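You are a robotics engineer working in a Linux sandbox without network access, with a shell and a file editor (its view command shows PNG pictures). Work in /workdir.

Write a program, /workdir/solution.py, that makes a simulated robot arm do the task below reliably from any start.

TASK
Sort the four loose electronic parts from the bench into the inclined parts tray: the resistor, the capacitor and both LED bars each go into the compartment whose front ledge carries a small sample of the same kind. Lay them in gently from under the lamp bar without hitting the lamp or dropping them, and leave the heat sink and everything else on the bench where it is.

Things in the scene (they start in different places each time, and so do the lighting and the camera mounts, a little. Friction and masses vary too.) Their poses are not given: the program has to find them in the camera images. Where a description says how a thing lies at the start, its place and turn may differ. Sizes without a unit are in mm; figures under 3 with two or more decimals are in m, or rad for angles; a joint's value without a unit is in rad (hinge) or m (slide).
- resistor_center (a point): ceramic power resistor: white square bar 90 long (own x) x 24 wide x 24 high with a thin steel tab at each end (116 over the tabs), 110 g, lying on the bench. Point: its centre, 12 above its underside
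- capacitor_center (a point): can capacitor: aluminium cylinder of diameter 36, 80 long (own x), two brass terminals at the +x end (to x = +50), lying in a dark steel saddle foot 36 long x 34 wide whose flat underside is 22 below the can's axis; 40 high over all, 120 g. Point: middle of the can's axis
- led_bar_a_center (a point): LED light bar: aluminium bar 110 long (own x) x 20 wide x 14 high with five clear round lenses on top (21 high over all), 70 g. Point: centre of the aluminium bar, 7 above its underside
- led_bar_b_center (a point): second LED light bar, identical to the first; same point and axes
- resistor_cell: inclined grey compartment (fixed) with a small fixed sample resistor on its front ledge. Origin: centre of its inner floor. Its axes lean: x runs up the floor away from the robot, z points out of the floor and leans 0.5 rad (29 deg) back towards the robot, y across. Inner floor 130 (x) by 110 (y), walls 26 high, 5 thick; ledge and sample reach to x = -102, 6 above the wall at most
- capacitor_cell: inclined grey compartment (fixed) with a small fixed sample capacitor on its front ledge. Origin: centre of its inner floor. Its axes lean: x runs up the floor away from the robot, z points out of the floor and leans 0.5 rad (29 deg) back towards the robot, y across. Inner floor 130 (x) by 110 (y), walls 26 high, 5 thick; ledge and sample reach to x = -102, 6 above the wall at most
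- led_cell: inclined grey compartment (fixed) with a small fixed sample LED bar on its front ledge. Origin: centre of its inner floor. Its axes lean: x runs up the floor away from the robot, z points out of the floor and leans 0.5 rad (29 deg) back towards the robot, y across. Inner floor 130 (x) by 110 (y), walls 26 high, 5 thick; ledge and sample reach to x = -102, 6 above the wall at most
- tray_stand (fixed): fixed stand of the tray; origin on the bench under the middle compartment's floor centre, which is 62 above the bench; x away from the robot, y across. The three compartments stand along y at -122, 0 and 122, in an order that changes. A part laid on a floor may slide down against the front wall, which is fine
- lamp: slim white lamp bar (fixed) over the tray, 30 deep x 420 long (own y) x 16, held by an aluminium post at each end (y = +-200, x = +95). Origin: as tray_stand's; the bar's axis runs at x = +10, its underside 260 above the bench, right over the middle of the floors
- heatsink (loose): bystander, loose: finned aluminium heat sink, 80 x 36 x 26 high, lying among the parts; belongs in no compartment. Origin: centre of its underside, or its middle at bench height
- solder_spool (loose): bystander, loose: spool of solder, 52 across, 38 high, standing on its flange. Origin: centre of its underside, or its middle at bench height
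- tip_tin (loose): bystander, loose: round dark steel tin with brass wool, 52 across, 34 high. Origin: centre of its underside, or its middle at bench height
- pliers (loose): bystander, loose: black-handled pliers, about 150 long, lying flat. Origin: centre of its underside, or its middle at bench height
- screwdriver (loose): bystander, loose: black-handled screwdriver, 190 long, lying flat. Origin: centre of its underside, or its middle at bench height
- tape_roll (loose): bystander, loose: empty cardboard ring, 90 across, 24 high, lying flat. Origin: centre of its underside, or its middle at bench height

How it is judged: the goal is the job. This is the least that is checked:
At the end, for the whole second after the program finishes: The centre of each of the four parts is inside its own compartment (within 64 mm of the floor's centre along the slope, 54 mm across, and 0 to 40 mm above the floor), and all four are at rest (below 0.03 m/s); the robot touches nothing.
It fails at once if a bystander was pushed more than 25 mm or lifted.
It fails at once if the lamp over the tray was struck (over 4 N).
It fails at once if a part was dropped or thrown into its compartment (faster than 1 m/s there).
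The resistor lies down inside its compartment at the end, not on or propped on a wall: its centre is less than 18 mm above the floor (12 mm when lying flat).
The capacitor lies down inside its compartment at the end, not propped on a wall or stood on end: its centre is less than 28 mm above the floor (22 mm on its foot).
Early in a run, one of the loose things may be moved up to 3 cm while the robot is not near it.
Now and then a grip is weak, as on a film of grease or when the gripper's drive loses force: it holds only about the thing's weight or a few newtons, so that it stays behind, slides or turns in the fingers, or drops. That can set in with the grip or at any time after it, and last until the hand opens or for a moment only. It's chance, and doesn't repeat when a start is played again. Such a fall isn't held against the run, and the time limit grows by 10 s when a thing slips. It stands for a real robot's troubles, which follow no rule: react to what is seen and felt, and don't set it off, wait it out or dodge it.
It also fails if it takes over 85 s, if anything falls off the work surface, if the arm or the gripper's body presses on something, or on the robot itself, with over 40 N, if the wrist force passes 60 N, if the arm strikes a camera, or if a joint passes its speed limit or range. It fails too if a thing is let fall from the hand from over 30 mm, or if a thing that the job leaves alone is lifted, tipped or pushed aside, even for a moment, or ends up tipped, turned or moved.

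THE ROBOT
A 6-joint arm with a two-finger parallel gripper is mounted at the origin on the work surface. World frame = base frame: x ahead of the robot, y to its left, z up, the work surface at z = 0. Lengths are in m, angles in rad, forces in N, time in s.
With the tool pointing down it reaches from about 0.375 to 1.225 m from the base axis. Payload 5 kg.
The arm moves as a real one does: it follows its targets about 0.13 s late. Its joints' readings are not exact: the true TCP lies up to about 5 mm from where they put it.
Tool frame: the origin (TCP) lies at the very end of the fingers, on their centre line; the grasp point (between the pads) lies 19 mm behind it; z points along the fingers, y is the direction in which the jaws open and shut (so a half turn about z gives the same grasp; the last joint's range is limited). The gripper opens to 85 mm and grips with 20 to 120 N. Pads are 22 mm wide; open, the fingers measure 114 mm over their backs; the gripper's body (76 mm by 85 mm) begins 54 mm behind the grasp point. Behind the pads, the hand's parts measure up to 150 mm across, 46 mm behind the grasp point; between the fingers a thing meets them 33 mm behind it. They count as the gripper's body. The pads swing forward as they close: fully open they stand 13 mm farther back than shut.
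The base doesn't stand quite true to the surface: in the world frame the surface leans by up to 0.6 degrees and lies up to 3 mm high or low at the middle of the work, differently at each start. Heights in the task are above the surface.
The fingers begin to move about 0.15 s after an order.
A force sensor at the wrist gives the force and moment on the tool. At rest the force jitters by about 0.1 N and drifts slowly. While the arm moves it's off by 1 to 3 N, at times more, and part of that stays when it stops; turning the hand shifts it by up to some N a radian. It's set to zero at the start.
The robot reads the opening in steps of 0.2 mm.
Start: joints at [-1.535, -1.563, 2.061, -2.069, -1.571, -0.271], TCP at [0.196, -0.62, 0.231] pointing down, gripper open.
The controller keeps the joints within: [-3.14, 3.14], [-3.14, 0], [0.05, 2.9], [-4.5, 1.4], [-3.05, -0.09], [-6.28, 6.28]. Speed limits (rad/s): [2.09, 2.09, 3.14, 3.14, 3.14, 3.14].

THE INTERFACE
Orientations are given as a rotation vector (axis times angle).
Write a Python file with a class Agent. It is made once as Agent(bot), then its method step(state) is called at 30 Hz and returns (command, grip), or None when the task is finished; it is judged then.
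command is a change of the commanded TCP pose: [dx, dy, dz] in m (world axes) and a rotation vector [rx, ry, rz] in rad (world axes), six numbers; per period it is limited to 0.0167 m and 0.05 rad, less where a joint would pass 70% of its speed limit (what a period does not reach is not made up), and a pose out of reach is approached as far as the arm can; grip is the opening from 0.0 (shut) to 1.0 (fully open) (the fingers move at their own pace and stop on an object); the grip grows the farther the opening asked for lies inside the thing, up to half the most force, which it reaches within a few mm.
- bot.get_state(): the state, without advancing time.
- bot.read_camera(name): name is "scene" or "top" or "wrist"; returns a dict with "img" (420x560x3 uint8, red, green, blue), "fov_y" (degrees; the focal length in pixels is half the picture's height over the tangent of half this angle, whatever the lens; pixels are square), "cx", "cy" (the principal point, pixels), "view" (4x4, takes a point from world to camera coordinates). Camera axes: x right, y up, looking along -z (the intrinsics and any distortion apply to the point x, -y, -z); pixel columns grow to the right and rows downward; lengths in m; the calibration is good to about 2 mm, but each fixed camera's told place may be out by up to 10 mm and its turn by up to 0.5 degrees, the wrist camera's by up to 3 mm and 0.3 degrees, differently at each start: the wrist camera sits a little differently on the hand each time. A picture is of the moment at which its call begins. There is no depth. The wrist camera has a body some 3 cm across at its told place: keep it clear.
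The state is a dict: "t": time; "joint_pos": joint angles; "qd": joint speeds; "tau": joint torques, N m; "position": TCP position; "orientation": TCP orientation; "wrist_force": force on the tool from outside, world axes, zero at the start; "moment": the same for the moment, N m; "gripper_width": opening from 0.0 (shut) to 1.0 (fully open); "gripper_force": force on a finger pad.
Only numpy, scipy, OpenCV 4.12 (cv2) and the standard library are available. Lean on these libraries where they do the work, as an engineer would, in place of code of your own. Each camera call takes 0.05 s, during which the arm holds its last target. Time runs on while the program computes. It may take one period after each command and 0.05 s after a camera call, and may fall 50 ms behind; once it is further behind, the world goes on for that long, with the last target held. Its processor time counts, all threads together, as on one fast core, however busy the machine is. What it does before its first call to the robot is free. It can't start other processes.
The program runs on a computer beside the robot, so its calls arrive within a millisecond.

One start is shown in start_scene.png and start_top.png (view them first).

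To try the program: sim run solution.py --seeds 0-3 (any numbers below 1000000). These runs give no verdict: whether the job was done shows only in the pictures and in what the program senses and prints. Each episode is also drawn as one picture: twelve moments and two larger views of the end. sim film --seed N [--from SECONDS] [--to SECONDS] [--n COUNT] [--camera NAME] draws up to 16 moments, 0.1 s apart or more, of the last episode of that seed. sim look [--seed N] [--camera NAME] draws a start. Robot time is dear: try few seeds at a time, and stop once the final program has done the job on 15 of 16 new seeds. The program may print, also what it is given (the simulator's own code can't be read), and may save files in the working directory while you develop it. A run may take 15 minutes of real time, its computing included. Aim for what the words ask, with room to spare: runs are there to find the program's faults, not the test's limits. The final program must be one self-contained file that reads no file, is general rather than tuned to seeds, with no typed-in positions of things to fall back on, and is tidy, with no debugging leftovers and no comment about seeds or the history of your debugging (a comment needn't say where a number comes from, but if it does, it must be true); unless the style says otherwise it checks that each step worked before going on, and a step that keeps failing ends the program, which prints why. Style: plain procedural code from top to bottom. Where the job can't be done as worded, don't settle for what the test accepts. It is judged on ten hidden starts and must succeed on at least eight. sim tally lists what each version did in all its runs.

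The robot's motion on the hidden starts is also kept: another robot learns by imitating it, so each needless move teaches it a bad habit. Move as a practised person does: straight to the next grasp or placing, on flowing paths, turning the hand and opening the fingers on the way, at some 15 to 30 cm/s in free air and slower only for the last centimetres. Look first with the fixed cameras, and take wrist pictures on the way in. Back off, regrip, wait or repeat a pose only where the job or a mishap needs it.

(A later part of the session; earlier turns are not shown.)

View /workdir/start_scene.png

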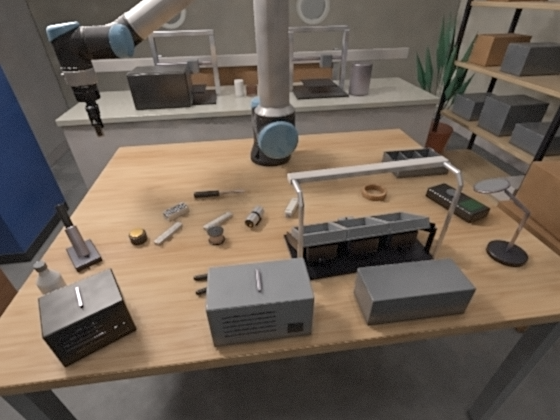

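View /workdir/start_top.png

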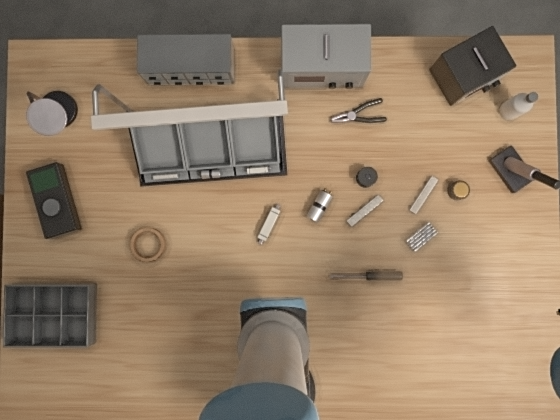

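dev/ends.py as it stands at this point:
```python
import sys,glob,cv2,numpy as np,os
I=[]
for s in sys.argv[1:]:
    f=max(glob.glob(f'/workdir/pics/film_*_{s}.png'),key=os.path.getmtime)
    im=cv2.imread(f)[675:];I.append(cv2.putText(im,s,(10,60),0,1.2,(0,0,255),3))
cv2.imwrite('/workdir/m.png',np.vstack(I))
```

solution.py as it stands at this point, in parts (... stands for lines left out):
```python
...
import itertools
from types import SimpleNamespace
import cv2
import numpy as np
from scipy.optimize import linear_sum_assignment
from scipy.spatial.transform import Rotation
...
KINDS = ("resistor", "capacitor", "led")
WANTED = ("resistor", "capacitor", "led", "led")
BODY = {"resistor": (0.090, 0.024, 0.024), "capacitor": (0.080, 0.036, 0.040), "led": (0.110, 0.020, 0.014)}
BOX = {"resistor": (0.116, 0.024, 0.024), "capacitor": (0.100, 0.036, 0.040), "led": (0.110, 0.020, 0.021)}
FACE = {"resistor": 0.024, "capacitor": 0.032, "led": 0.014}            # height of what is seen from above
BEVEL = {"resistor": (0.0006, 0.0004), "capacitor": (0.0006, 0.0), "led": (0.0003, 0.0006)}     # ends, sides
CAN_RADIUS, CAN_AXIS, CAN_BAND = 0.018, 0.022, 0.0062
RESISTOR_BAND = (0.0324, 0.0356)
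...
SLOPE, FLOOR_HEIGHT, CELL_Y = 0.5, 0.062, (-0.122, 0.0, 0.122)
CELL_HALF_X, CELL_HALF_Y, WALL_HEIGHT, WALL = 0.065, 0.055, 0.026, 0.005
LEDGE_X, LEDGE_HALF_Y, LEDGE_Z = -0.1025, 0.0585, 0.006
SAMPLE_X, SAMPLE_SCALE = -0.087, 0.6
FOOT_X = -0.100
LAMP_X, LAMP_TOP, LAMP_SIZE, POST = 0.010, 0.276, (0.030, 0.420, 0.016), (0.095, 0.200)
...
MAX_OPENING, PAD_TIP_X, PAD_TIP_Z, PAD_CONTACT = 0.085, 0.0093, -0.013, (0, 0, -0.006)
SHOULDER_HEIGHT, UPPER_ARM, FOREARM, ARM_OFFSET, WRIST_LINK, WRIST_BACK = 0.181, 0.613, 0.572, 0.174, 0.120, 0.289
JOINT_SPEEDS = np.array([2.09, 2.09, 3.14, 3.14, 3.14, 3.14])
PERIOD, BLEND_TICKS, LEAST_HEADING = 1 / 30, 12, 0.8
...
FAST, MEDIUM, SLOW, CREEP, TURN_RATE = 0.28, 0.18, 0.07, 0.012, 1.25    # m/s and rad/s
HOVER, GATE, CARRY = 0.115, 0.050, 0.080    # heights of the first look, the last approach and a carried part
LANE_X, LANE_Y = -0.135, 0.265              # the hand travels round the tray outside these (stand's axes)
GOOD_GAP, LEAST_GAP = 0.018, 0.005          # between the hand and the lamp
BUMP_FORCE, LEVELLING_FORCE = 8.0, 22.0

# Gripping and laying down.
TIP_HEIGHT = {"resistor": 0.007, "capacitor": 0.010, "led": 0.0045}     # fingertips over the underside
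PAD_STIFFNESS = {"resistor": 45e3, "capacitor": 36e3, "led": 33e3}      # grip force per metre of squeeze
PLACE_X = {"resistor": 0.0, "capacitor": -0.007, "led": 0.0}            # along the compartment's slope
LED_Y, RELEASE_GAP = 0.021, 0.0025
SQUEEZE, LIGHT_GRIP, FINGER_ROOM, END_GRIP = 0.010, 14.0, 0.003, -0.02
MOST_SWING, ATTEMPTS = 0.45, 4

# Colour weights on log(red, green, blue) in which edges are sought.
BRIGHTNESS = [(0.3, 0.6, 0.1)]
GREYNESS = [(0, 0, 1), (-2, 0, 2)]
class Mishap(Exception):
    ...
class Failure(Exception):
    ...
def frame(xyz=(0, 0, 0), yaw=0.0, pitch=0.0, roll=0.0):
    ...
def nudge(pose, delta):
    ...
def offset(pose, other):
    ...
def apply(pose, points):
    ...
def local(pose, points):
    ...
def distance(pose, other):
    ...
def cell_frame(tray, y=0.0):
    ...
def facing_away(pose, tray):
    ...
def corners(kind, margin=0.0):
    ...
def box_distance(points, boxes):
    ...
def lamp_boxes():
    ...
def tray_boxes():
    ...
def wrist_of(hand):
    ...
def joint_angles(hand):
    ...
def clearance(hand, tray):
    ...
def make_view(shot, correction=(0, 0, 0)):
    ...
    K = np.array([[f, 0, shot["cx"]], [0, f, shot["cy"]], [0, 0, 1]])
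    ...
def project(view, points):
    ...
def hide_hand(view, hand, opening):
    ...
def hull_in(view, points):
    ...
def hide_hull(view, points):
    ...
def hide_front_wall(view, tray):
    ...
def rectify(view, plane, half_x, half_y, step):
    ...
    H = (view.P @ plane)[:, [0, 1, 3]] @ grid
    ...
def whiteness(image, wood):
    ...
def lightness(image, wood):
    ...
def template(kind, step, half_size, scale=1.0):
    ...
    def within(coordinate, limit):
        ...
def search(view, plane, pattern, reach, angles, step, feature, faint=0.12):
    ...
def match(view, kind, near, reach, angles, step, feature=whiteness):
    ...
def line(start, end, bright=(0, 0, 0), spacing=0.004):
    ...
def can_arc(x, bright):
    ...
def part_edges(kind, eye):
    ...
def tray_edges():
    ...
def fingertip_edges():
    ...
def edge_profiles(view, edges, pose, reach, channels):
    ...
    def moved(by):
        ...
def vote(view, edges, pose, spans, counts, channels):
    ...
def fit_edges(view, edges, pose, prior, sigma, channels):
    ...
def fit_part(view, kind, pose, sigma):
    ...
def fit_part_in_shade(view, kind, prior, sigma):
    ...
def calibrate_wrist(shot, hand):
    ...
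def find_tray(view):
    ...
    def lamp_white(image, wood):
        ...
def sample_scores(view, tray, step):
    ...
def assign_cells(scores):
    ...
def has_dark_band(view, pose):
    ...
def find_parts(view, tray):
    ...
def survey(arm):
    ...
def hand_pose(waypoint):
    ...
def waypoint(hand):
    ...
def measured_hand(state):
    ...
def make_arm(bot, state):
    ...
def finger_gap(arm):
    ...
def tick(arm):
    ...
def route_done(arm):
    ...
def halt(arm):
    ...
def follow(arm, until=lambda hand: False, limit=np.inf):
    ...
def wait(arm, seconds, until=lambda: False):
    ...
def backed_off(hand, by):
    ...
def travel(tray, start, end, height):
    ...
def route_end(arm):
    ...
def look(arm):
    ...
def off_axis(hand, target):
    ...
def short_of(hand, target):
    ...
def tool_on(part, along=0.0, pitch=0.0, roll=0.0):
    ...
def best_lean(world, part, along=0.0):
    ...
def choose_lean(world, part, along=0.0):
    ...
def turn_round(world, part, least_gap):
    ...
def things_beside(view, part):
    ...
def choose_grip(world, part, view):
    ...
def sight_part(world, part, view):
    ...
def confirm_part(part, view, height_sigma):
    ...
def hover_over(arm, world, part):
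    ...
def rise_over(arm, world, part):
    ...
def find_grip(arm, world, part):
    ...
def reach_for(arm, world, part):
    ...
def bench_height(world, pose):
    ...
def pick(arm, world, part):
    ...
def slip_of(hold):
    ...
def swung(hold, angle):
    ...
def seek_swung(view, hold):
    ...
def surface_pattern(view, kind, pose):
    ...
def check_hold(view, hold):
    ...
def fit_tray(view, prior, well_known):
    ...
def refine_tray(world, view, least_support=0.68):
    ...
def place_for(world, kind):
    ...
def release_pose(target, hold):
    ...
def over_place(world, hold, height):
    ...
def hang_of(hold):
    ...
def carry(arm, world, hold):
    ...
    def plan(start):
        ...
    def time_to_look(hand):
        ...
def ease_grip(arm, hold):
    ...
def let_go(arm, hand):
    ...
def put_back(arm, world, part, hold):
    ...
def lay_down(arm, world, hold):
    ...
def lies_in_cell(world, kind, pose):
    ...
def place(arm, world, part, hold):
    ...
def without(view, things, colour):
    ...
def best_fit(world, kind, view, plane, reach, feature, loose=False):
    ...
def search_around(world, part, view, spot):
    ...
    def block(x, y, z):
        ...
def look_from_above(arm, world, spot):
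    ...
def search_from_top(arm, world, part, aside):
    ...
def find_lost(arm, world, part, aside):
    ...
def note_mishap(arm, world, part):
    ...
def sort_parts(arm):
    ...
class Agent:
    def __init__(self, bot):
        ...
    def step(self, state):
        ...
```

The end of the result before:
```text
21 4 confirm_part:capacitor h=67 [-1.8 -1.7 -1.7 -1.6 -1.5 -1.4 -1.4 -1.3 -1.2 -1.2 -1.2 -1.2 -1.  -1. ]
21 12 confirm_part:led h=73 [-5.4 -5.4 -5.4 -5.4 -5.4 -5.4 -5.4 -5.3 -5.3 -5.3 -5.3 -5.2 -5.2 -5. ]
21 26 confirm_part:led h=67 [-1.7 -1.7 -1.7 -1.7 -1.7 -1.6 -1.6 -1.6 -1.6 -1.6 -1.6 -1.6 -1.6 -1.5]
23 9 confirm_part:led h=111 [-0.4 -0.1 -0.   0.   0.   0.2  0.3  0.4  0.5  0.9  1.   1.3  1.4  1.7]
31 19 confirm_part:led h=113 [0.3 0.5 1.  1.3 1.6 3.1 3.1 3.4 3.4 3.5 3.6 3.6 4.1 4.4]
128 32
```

```bash
cd /workdir && sed -i 's/LED_Y, RELEASE_GAP = 0.021, 0.0025/LED_Y, RELEASE_GAP = 0.021, 0.0035/; s/"led": 0.0045}     # fingertips/"led": 0.005}      # fingertips/' solution.py && grep -n "RELEASE_GAP =\|^TIP_HEIGHT" solution.py; md5sum solution.py; sim run solution.py --seeds 124-127 | grep -v drawn; python3 dev/ends.py 124 125 126 127
```

View /workdir/m.png

```text
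52:TIP_HEIGHT = {"resistor": 0.007, "capacitor": 0.010, "led": 0.005}      # fingertips over the underside
55:LED_Y, RELEASE_GAP = 0.021, 0.0035
dcab0b21854a31abad8a81d62d56601a  solution.py
seed 124: ran (29.66 s, 0.31 s of it while the program computed)
  peaks (forces smoothed over 0.04 s; joint_speed as a share of its limit): {'wrist_N': 9.84, 'joint_speed': 0.54}
  printed:
    8.7 s: led lies in its compartment
    14.1 s: led lies in its compartment
    20.6 s: resistor lies in its compartment
    28.0 s: capacitor lies in its compartment
seed 125: ran (31.09 s, 0.28 s of it while the program computed)
  peaks (forces smoothed over 0.04 s; joint_speed as a share of its limit): {'wrist_N': 11.36, 'joint_speed': 0.63}
  printed:
    9.4 s: capacitor lies in its compartment
    15.2 s: resistor lies in its compartment
    22.7 s: led lies in its compartment
    29.4 s: led lies in its compartment
seed 126: ran (31.78 s, 0.38 s of it while the program computed)
  peaks (forces smoothed over 0.04 s; joint_speed as a share of its limit): {'wrist_N': 10.07, 'joint_speed': 0.53}
  printed:
    9.1 s: resistor lies in its compartment
    15.3 s: led lies in its compartment
    23.4 s: led lies in its compartment
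    30.1 s: capacitor lies in its compartment
seed 127: ran (32.96 s, 0.31 s of it while the program computed)
  peaks (forces smoothed over 0.04 s; joint_speed as a share of its limit): {'wrist_N': 10.6, 'joint_speed': 0.5}
  printed:
    9.6 s: resistor lies in its compartment
    16.2 s: led lies in its compartment
    23.4 s: capacitor lies in its compartment
    31.3 s: led lies in its compartment
4 run
```

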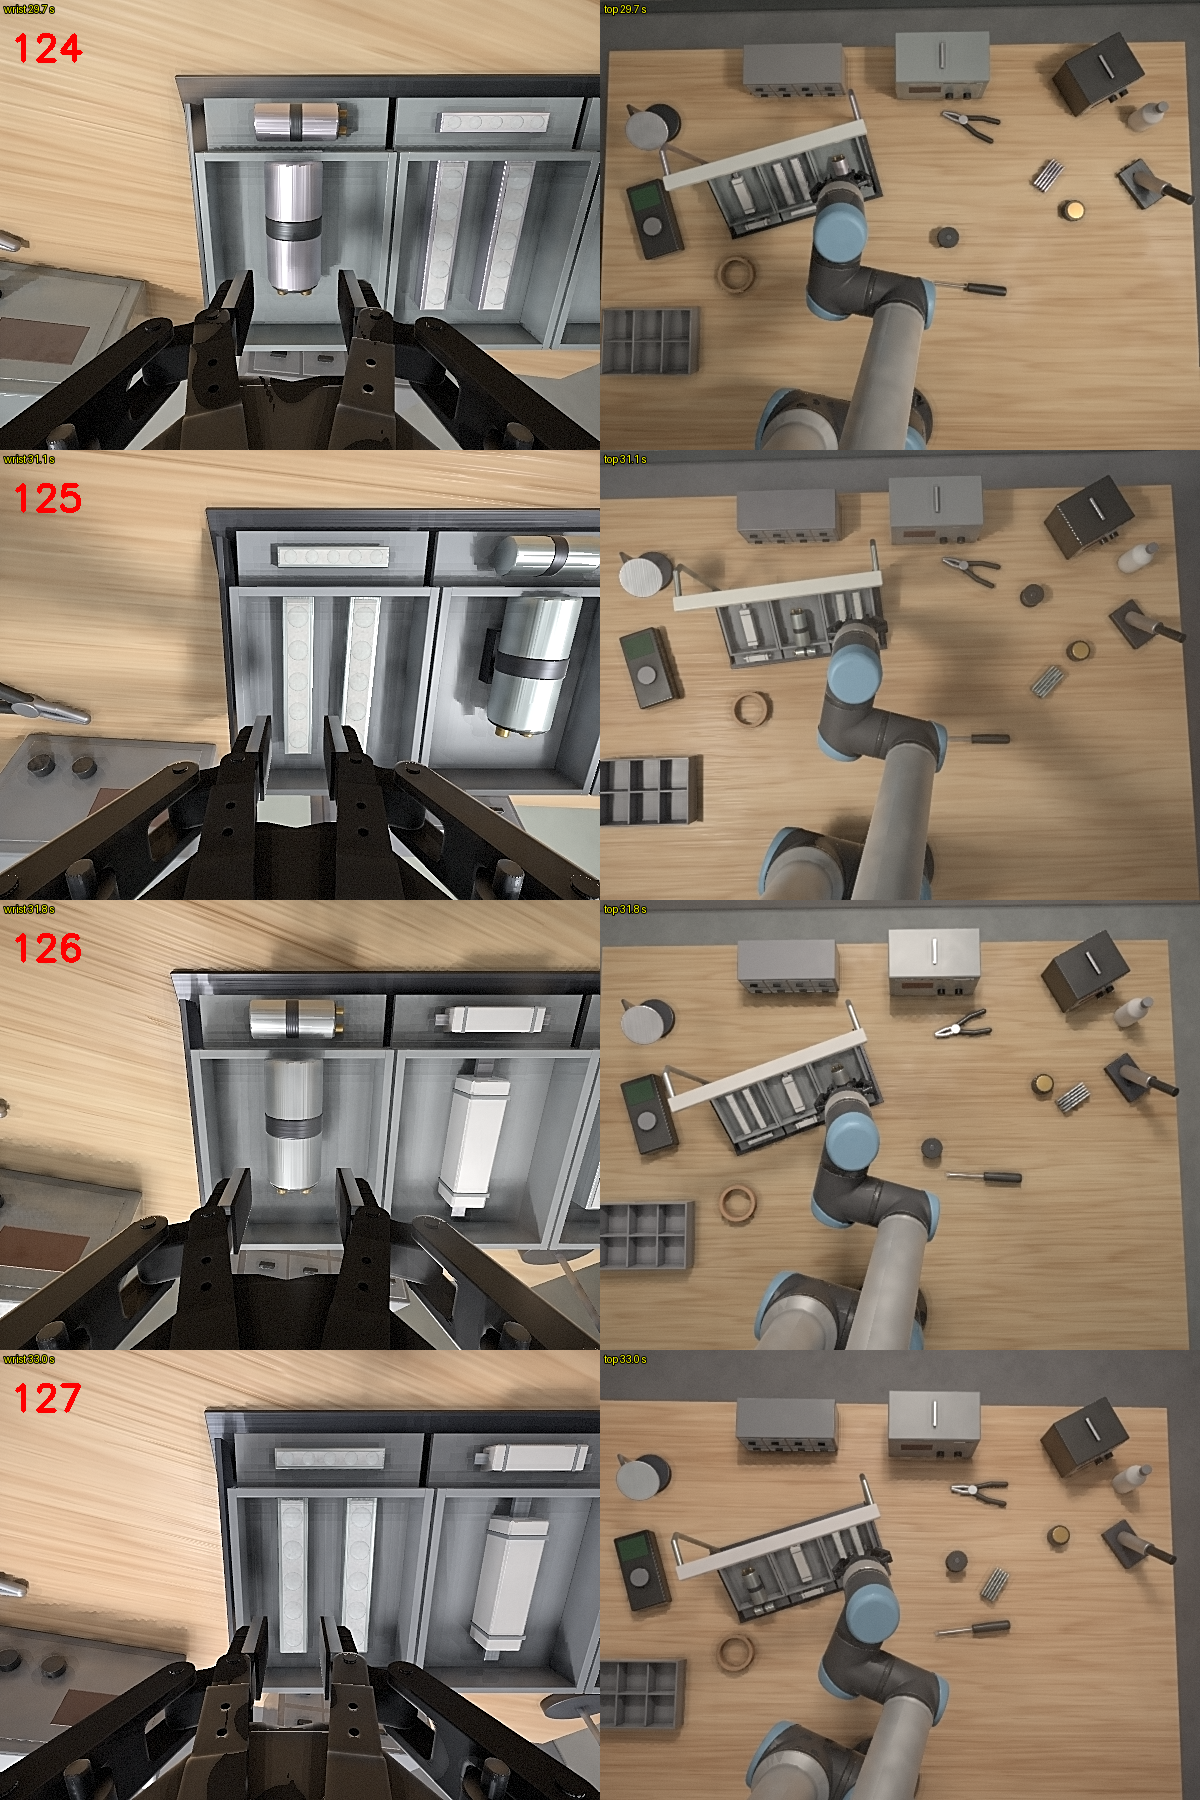

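```bash
cd /workdir && sim run solution.py --seeds 128-131 | grep -v drawn; python3 dev/ends.py 128 129 130 131
```

View /workdir/m.png

```text
seed 128: ran (32.57 s, 0.34 s of it while the program computed)
  peaks (forces smoothed over 0.04 s; joint_speed as a share of its limit): {'wrist_N': 9.35, 'joint_speed': 0.44}
  printed:
    9.7 s: led lies in its compartment
    15.5 s: led lies in its compartment
    22.6 s: resistor lies in its compartment
    30.9 s: capacitor lies in its compartment
seed 129: ran (35.05 s, 0.63 s of it while the program computed)
  peaks (forces smoothed over 0.04 s; joint_speed as a share of its limit): {'wrist_N': 10.1, 'joint_speed': 0.46}
  printed:
    9.9 s: capacitor lies in its compartment
    17.1 s: led: it is not seen lying in its compartment
    17.8 s: led lies in its compartment
    25.4 s: resistor lies in its compartment
    33.4 s: led lies in its compartment
seed 130: ran (33.62 s, 0.53 s of it while the program computed)
  peaks (forces smoothed over 0.04 s; joint_speed as a share of its limit): {'wrist_N': 10.94, 'joint_speed': 0.53}
  printed:
    8.8 s: capacitor lies in its compartment
    15.9 s: led lies in its compartment
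    23.2 s: led lies in its compartment
    31.9 s: resistor lies in its compartment
seed 131: ran (32.92 s, 0.38 s of it while the program computed)
  peaks (forces smoothed over 0.04 s; joint_speed as a share of its limit): {'wrist_N': 10.28, 'joint_speed': 0.46}
  printed:
    9.8 s: resistor lies in its compartment
    16.8 s: capacitor lies in its compartment
    22.5 s: led lies in its compartment
    31.2 s: led lies in its compartment
4 run
```

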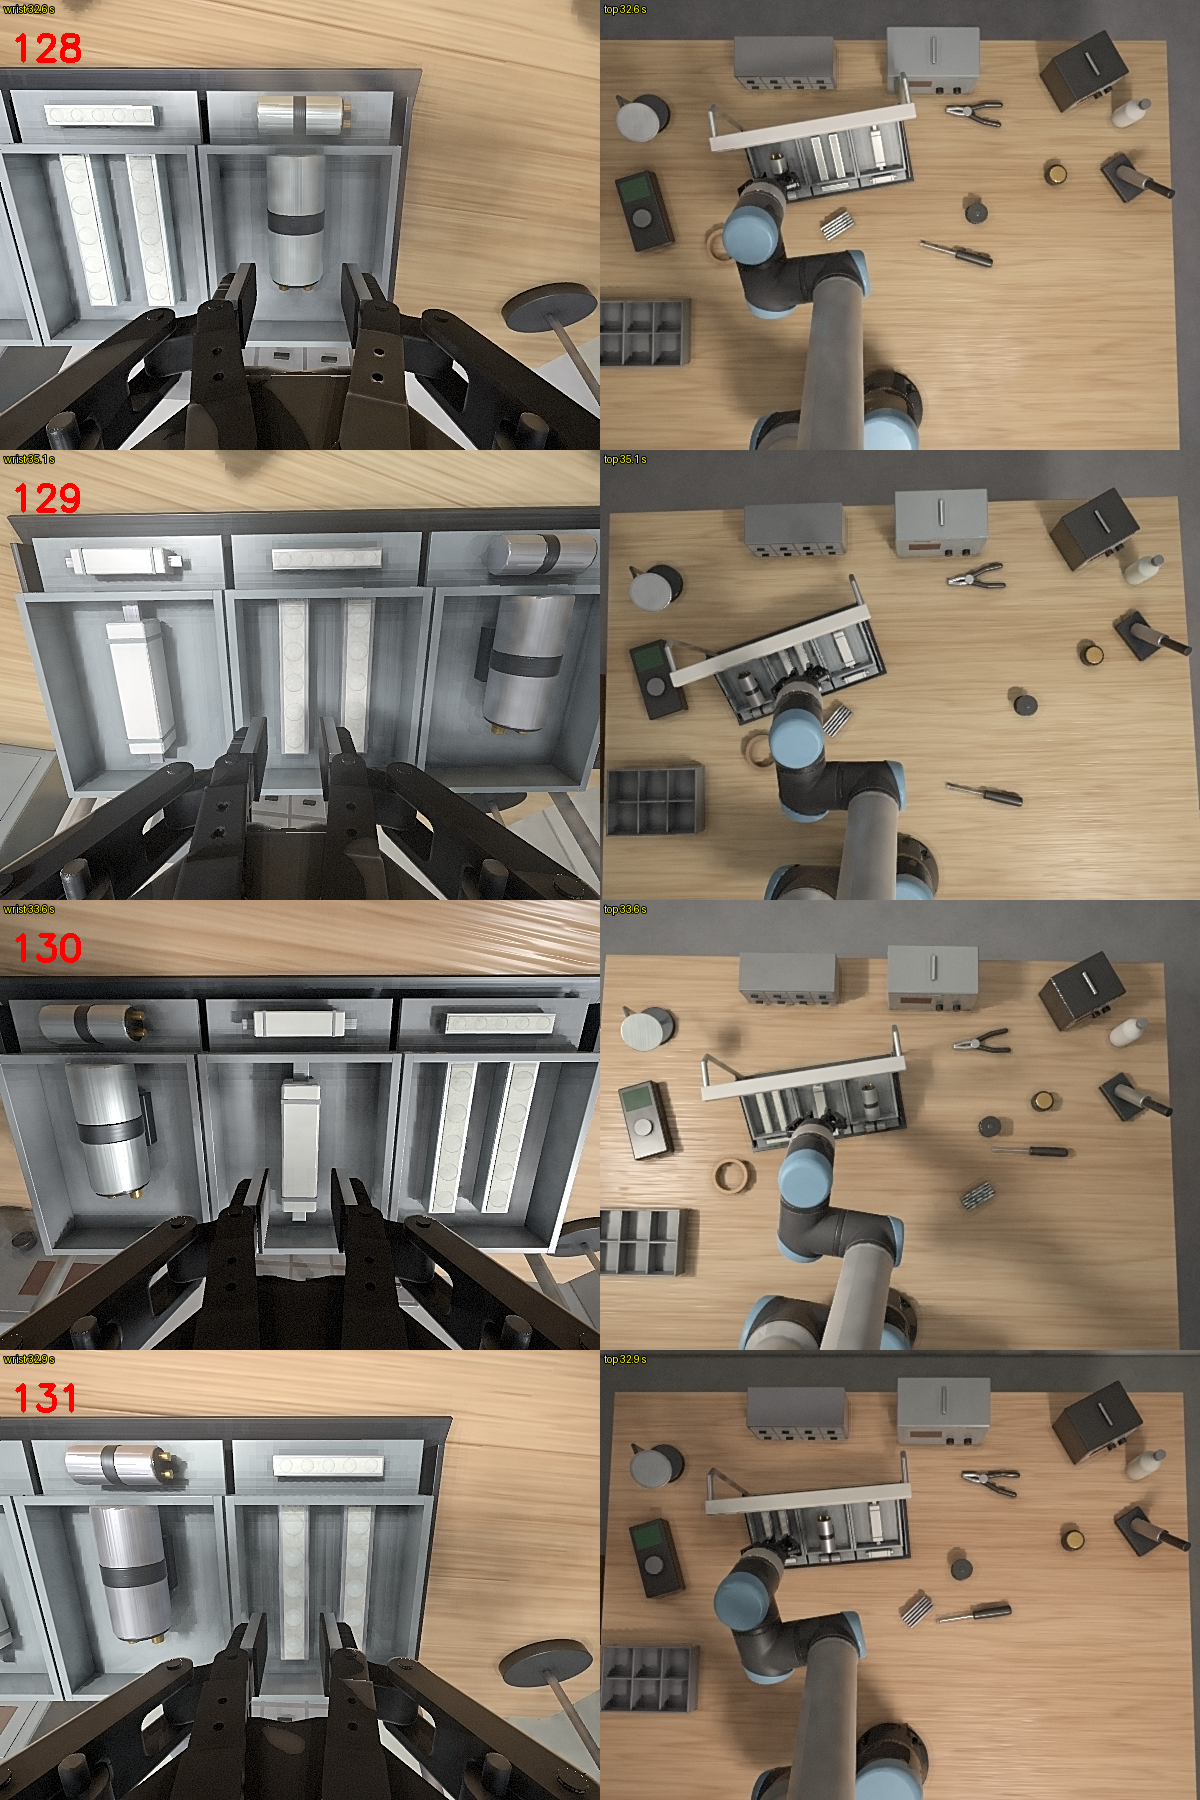

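```bash
cd /workdir && sim run solution.py --seeds 132-135 | grep -v drawn; python3 dev/ends.py 132 133 134 135
```

View /workdir/m.png

```text
seed 132: ran (32.05 s, 0.6 s of it while the program computed)
  peaks (forces smoothed over 0.04 s; joint_speed as a share of its limit): {'wrist_N': 10.58, 'joint_speed': 0.53}
  printed:
    9.6 s: capacitor lies in its compartment
    15.8 s: led lies in its compartment
    23.2 s: resistor lies in its compartment
    30.4 s: led lies in its compartment
seed 133: ran (33.58 s, 0.83 s of it while the program computed)
  peaks (forces smoothed over 0.04 s; joint_speed as a share of its limit): {'wrist_N': 11.32, 'joint_speed': 0.51}
  printed:
    8.8 s: capacitor lies in its compartment
    14.3 s: resistor lies in its compartment
    22.2 s: led lies in its compartment
    31.9 s: led lies in its compartment
seed 134: ran (34.08 s, 0.79 s of it while the program computed)
  peaks (forces smoothed over 0.04 s; joint_speed as a share of its limit): {'wrist_N': 12.08, 'joint_speed': 0.46}
  printed:
    10.6 s: capacitor lies in its compartment
    16.4 s: resistor lies in its compartment
    23.1 s: led lies in its compartment
    32.4 s: led lies in its compartment
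seed 135: ran (30.62 s, 0.56 s of it while the program computed)
  peaks (forces smoothed over 0.04 s; joint_speed as a share of its limit): {'wrist_N': 11.0, 'joint_speed': 0.52}
  printed:
    8.6 s: capacitor lies in its compartment
    14.6 s: led lies in its compartment
    21.4 s: resistor lies in its compartment
    28.9 s: led lies in its compartment
4 run
```

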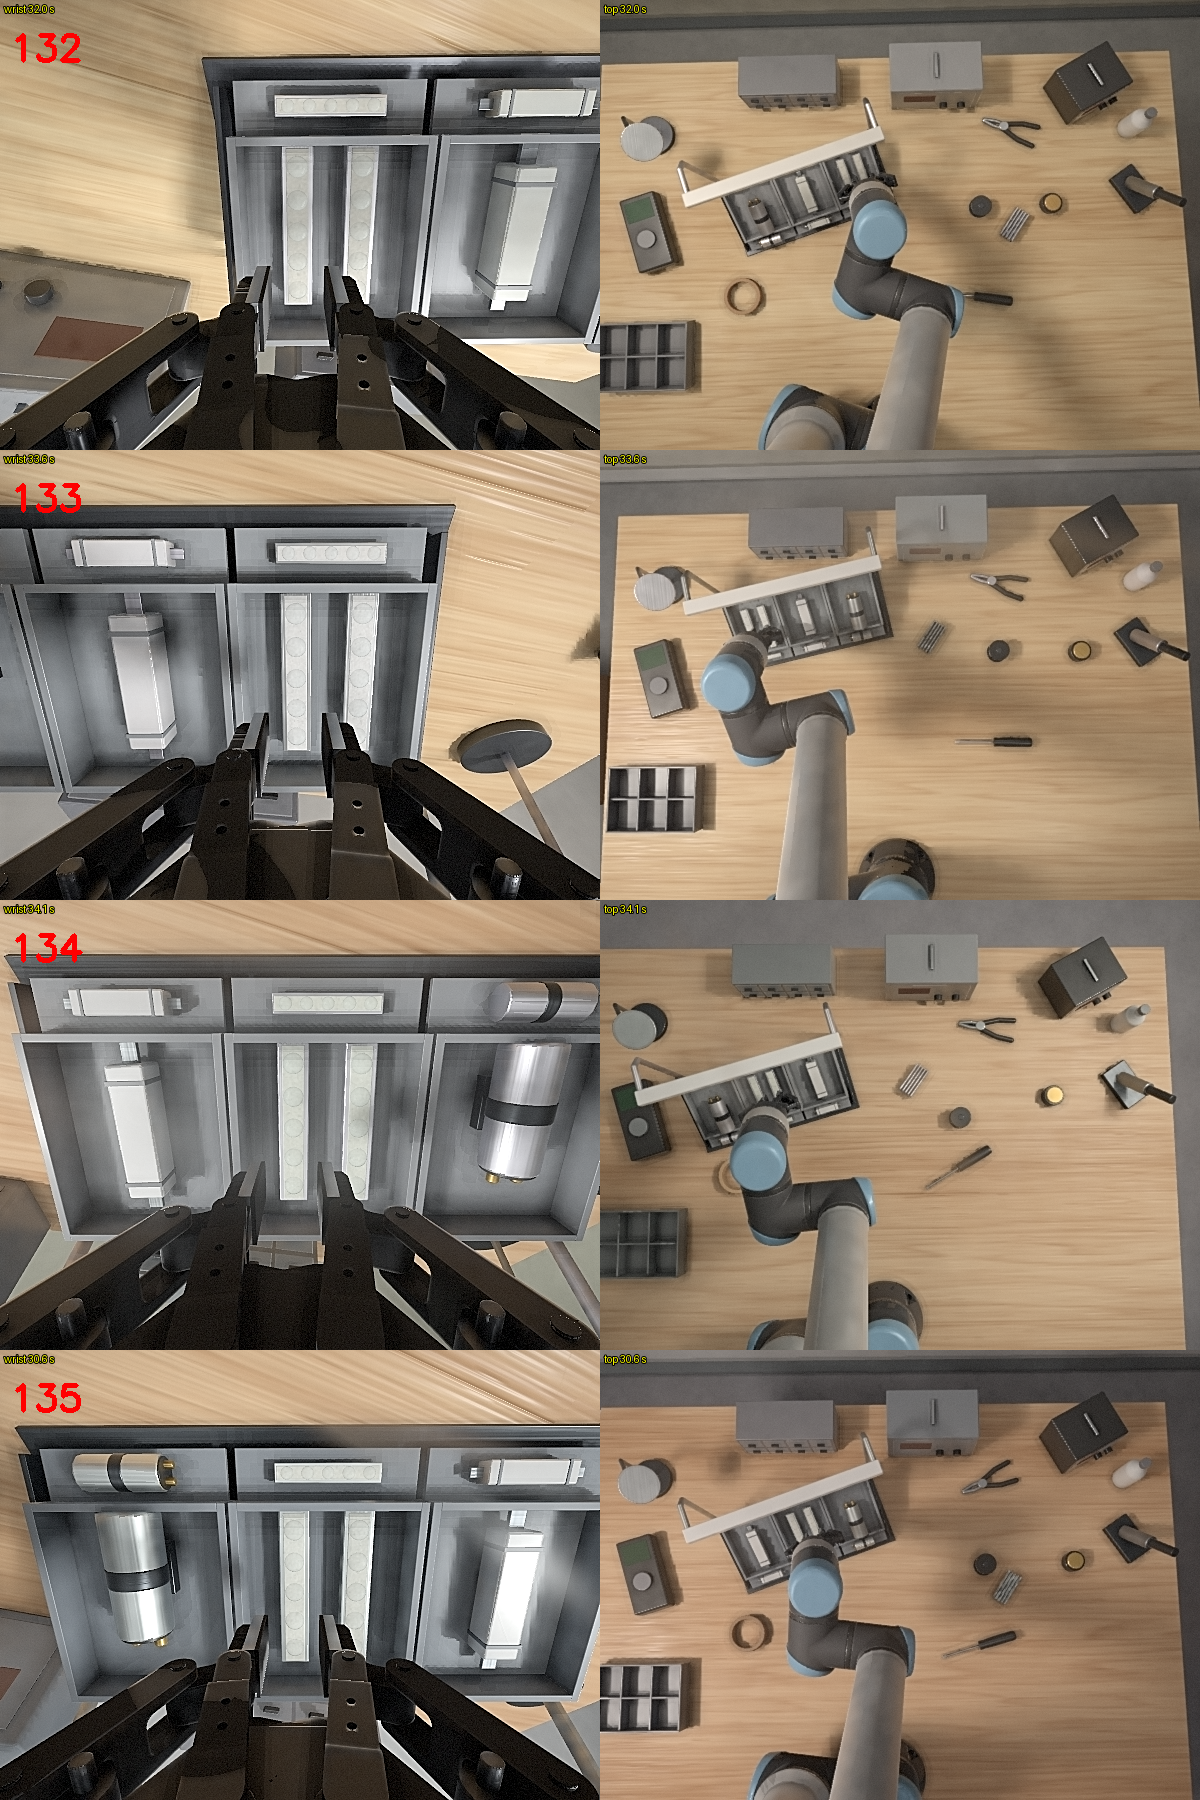

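```bash
cd /workdir && sim run solution.py --seeds 136-139 | grep -v drawn; python3 dev/ends.py 136 137 138 139; md5sum solution.py; sim tally; grep -n "open(\|pickle\|seed\|import " solution.py
```

View /workdir/m.png

```text
seed 136: ran (32.25 s, 0.45 s of it while the program computed)
  peaks (forces smoothed over 0.04 s; joint_speed as a share of its limit): {'wrist_N': 11.35, 'joint_speed': 0.46}
  printed:
    10.4 s: led lies in its compartment
    16.4 s: capacitor lies in its compartment
    23.1 s: resistor lies in its compartment
    30.6 s: led lies in its compartment
seed 137: ran (33.87 s, 0.26 s of it while the program computed)
  peaks (forces smoothed over 0.04 s; joint_speed as a share of its limit): {'wrist_N': 10.06, 'joint_speed': 0.47}
  printed:
    9.1 s: led lies in its compartment
    14.9 s: led lies in its compartment
    22.2 s: capacitor lies in its compartment
    32.2 s: resistor lies in its compartment
seed 138: ran (33.84 s, 0.72 s of it while the program computed)
  peaks (forces smoothed over 0.04 s; joint_speed as a share of its limit): {'wrist_N': 11.09, 'joint_speed': 0.45}
  printed:
    10.0 s: capacitor lies in its compartment
    16.3 s: resistor lies in its compartment
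    23.5 s: led lies in its compartment
    32.2 s: led lies in its compartment
seed 139: ran (33.37 s, 0.49 s of it while the program computed)
  peaks (forces smoothed over 0.04 s; joint_speed as a share of its limit): {'wrist_N': 10.21, 'joint_speed': 0.49}
  printed:
    10.1 s: led lies in its compartment
    16.4 s: capacitor lies in its compartment
    23.7 s: led lies in its compartment
    31.7 s: resistor lies in its compartment
4 run
dcab0b21854a31abad8a81d62d56601a  solution.py
versions 1-8: 17 runs
version 9, dev/logged.py: 1 runs, on seeds 7; peak wrist force 60 N, highest fall 0 mm, largest shift of a thing to be left alone 0 mm
version 10, dev/logged.py: 1 runs, on seeds 7; peak wrist force 27 N, highest fall 20 mm, largest shift of a thing to be left alone 0 mm
version 11, dev/logged.py: 8 runs, on seeds 8-15; peak wrist force 52 N, highest fall 2 mm, largest shift of a thing to be left alone 0 mm
version 12, dev/logged.py: 3 runs, on seeds 12,14-15; peak wrist force 11 N, highest fall 2 mm, largest shift of a thing to be left alone 0 mm
version 13, dev/logged.py: 3 runs, on seeds 16-17,107; peak wrist force 11 N, highest fall 2 mm, largest shift of a thing to be left alone 0 mm
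version 14, solution.py: 8 runs, on seeds 100-107; peak wrist force 13 N, highest fall 24 mm, largest shift of a thing to be left alone 0 mm
version 15, solution.py: 8 runs, on seeds 108-115; peak wrist force 12 N, highest fall 2 mm, largest shift of a thing to be left alone 0 mm
version 16, solution.py: 5 runs, on seeds 112,116-119; peak wrist force 51 N, highest fall 2 mm, largest shift of a thing to be left alone 0 mm
version 17, dev/logged.py: 1 runs, on seeds 118; peak wrist force 50 N, highest fall 2 mm, largest shift of a thing to be left alone 0 mm
version 18, dev/logged.py: 3 runs, on seeds 118,120,123; peak wrist force 11 N, highest fall 2 mm, largest shift of a thing to be left alone 0 mm
version 19, solution.py: 4 runs, on seeds 120-123; peak wrist force 42 N, highest fall 2 mm, largest shift of a thing to be left alone 0 mm
version 20, solution.py as it stands: 16 runs, on seeds 124-139; peak wrist force 12 N, highest fall 3 mm, largest shift of a thing to be left alone 0 mm
10:import itertools
11:from types import SimpleNamespace
13:import cv2
14:import numpy as np
15:from scipy.optimize import linear_sum_assignment
16:from scipy.spatial.transform import Rotation
```

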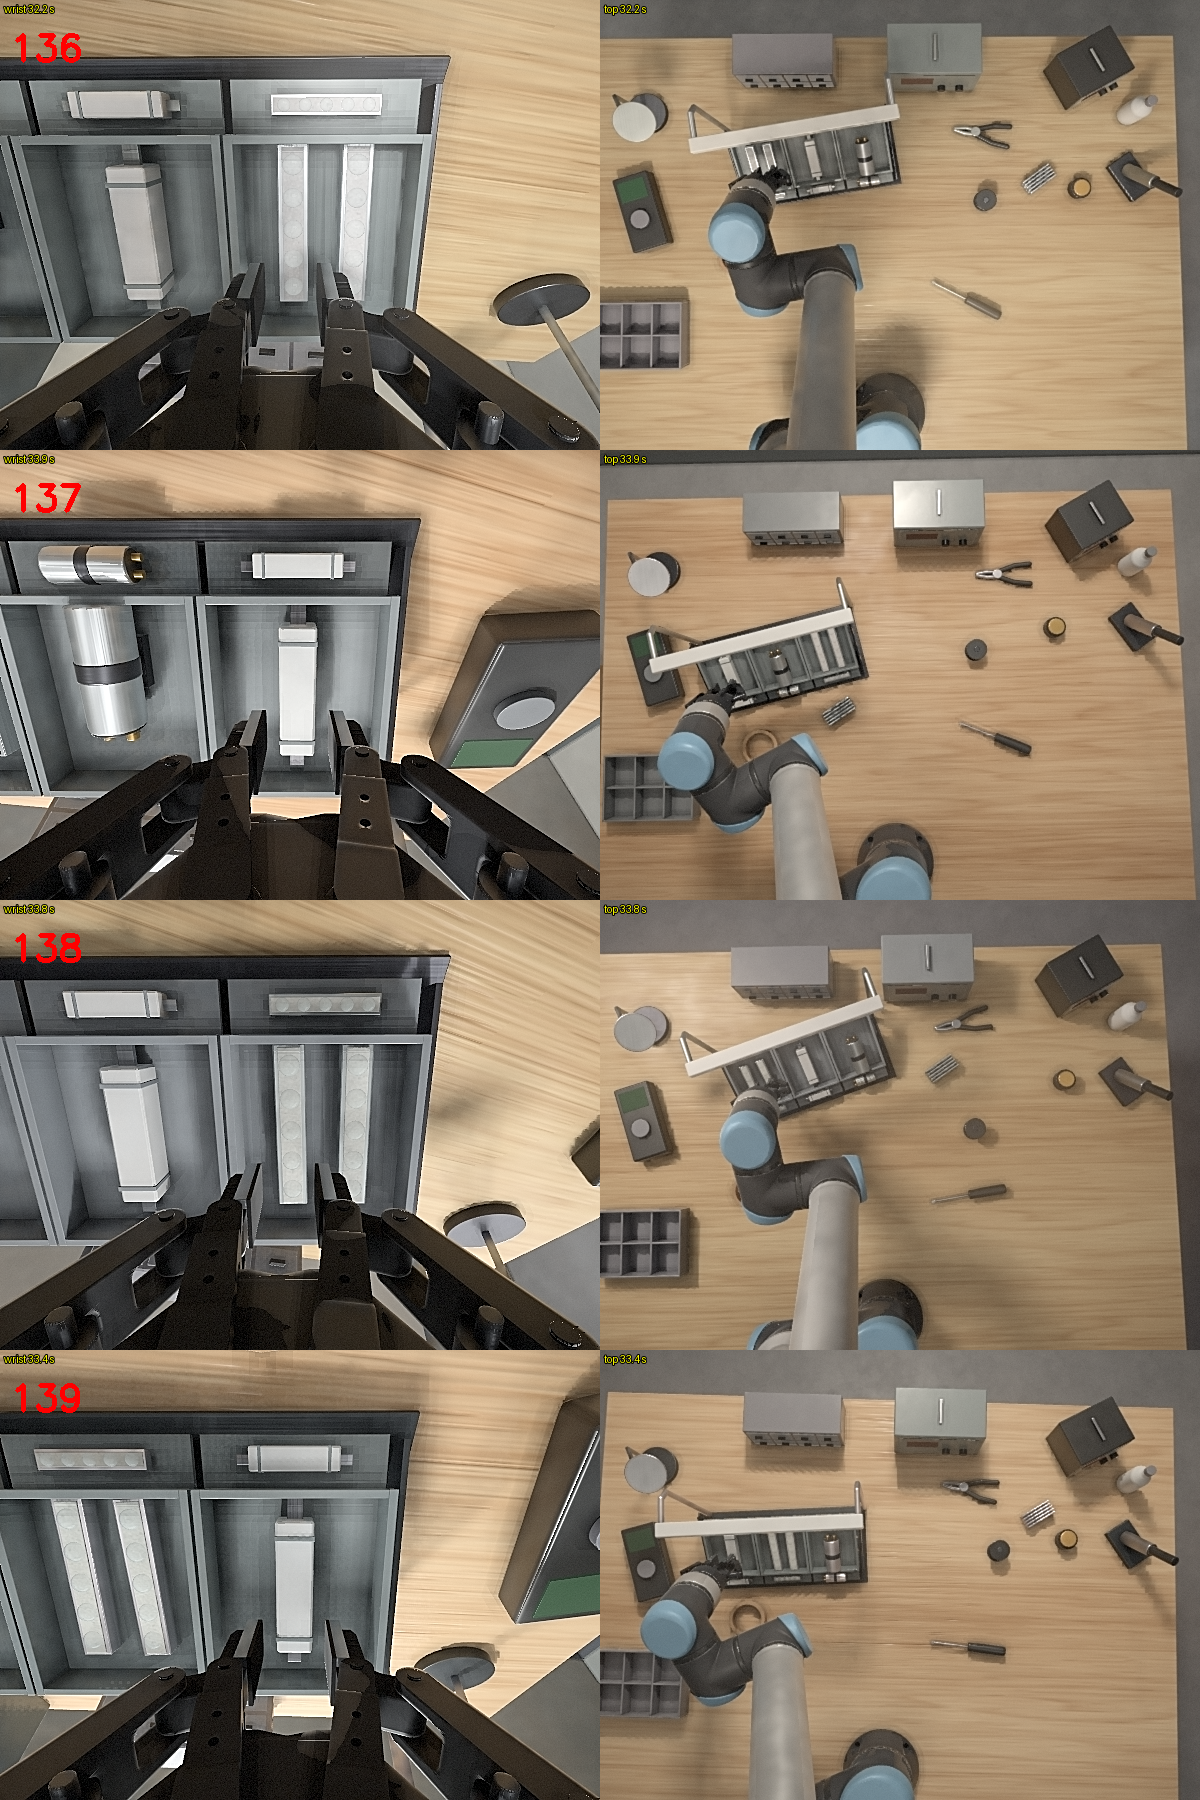

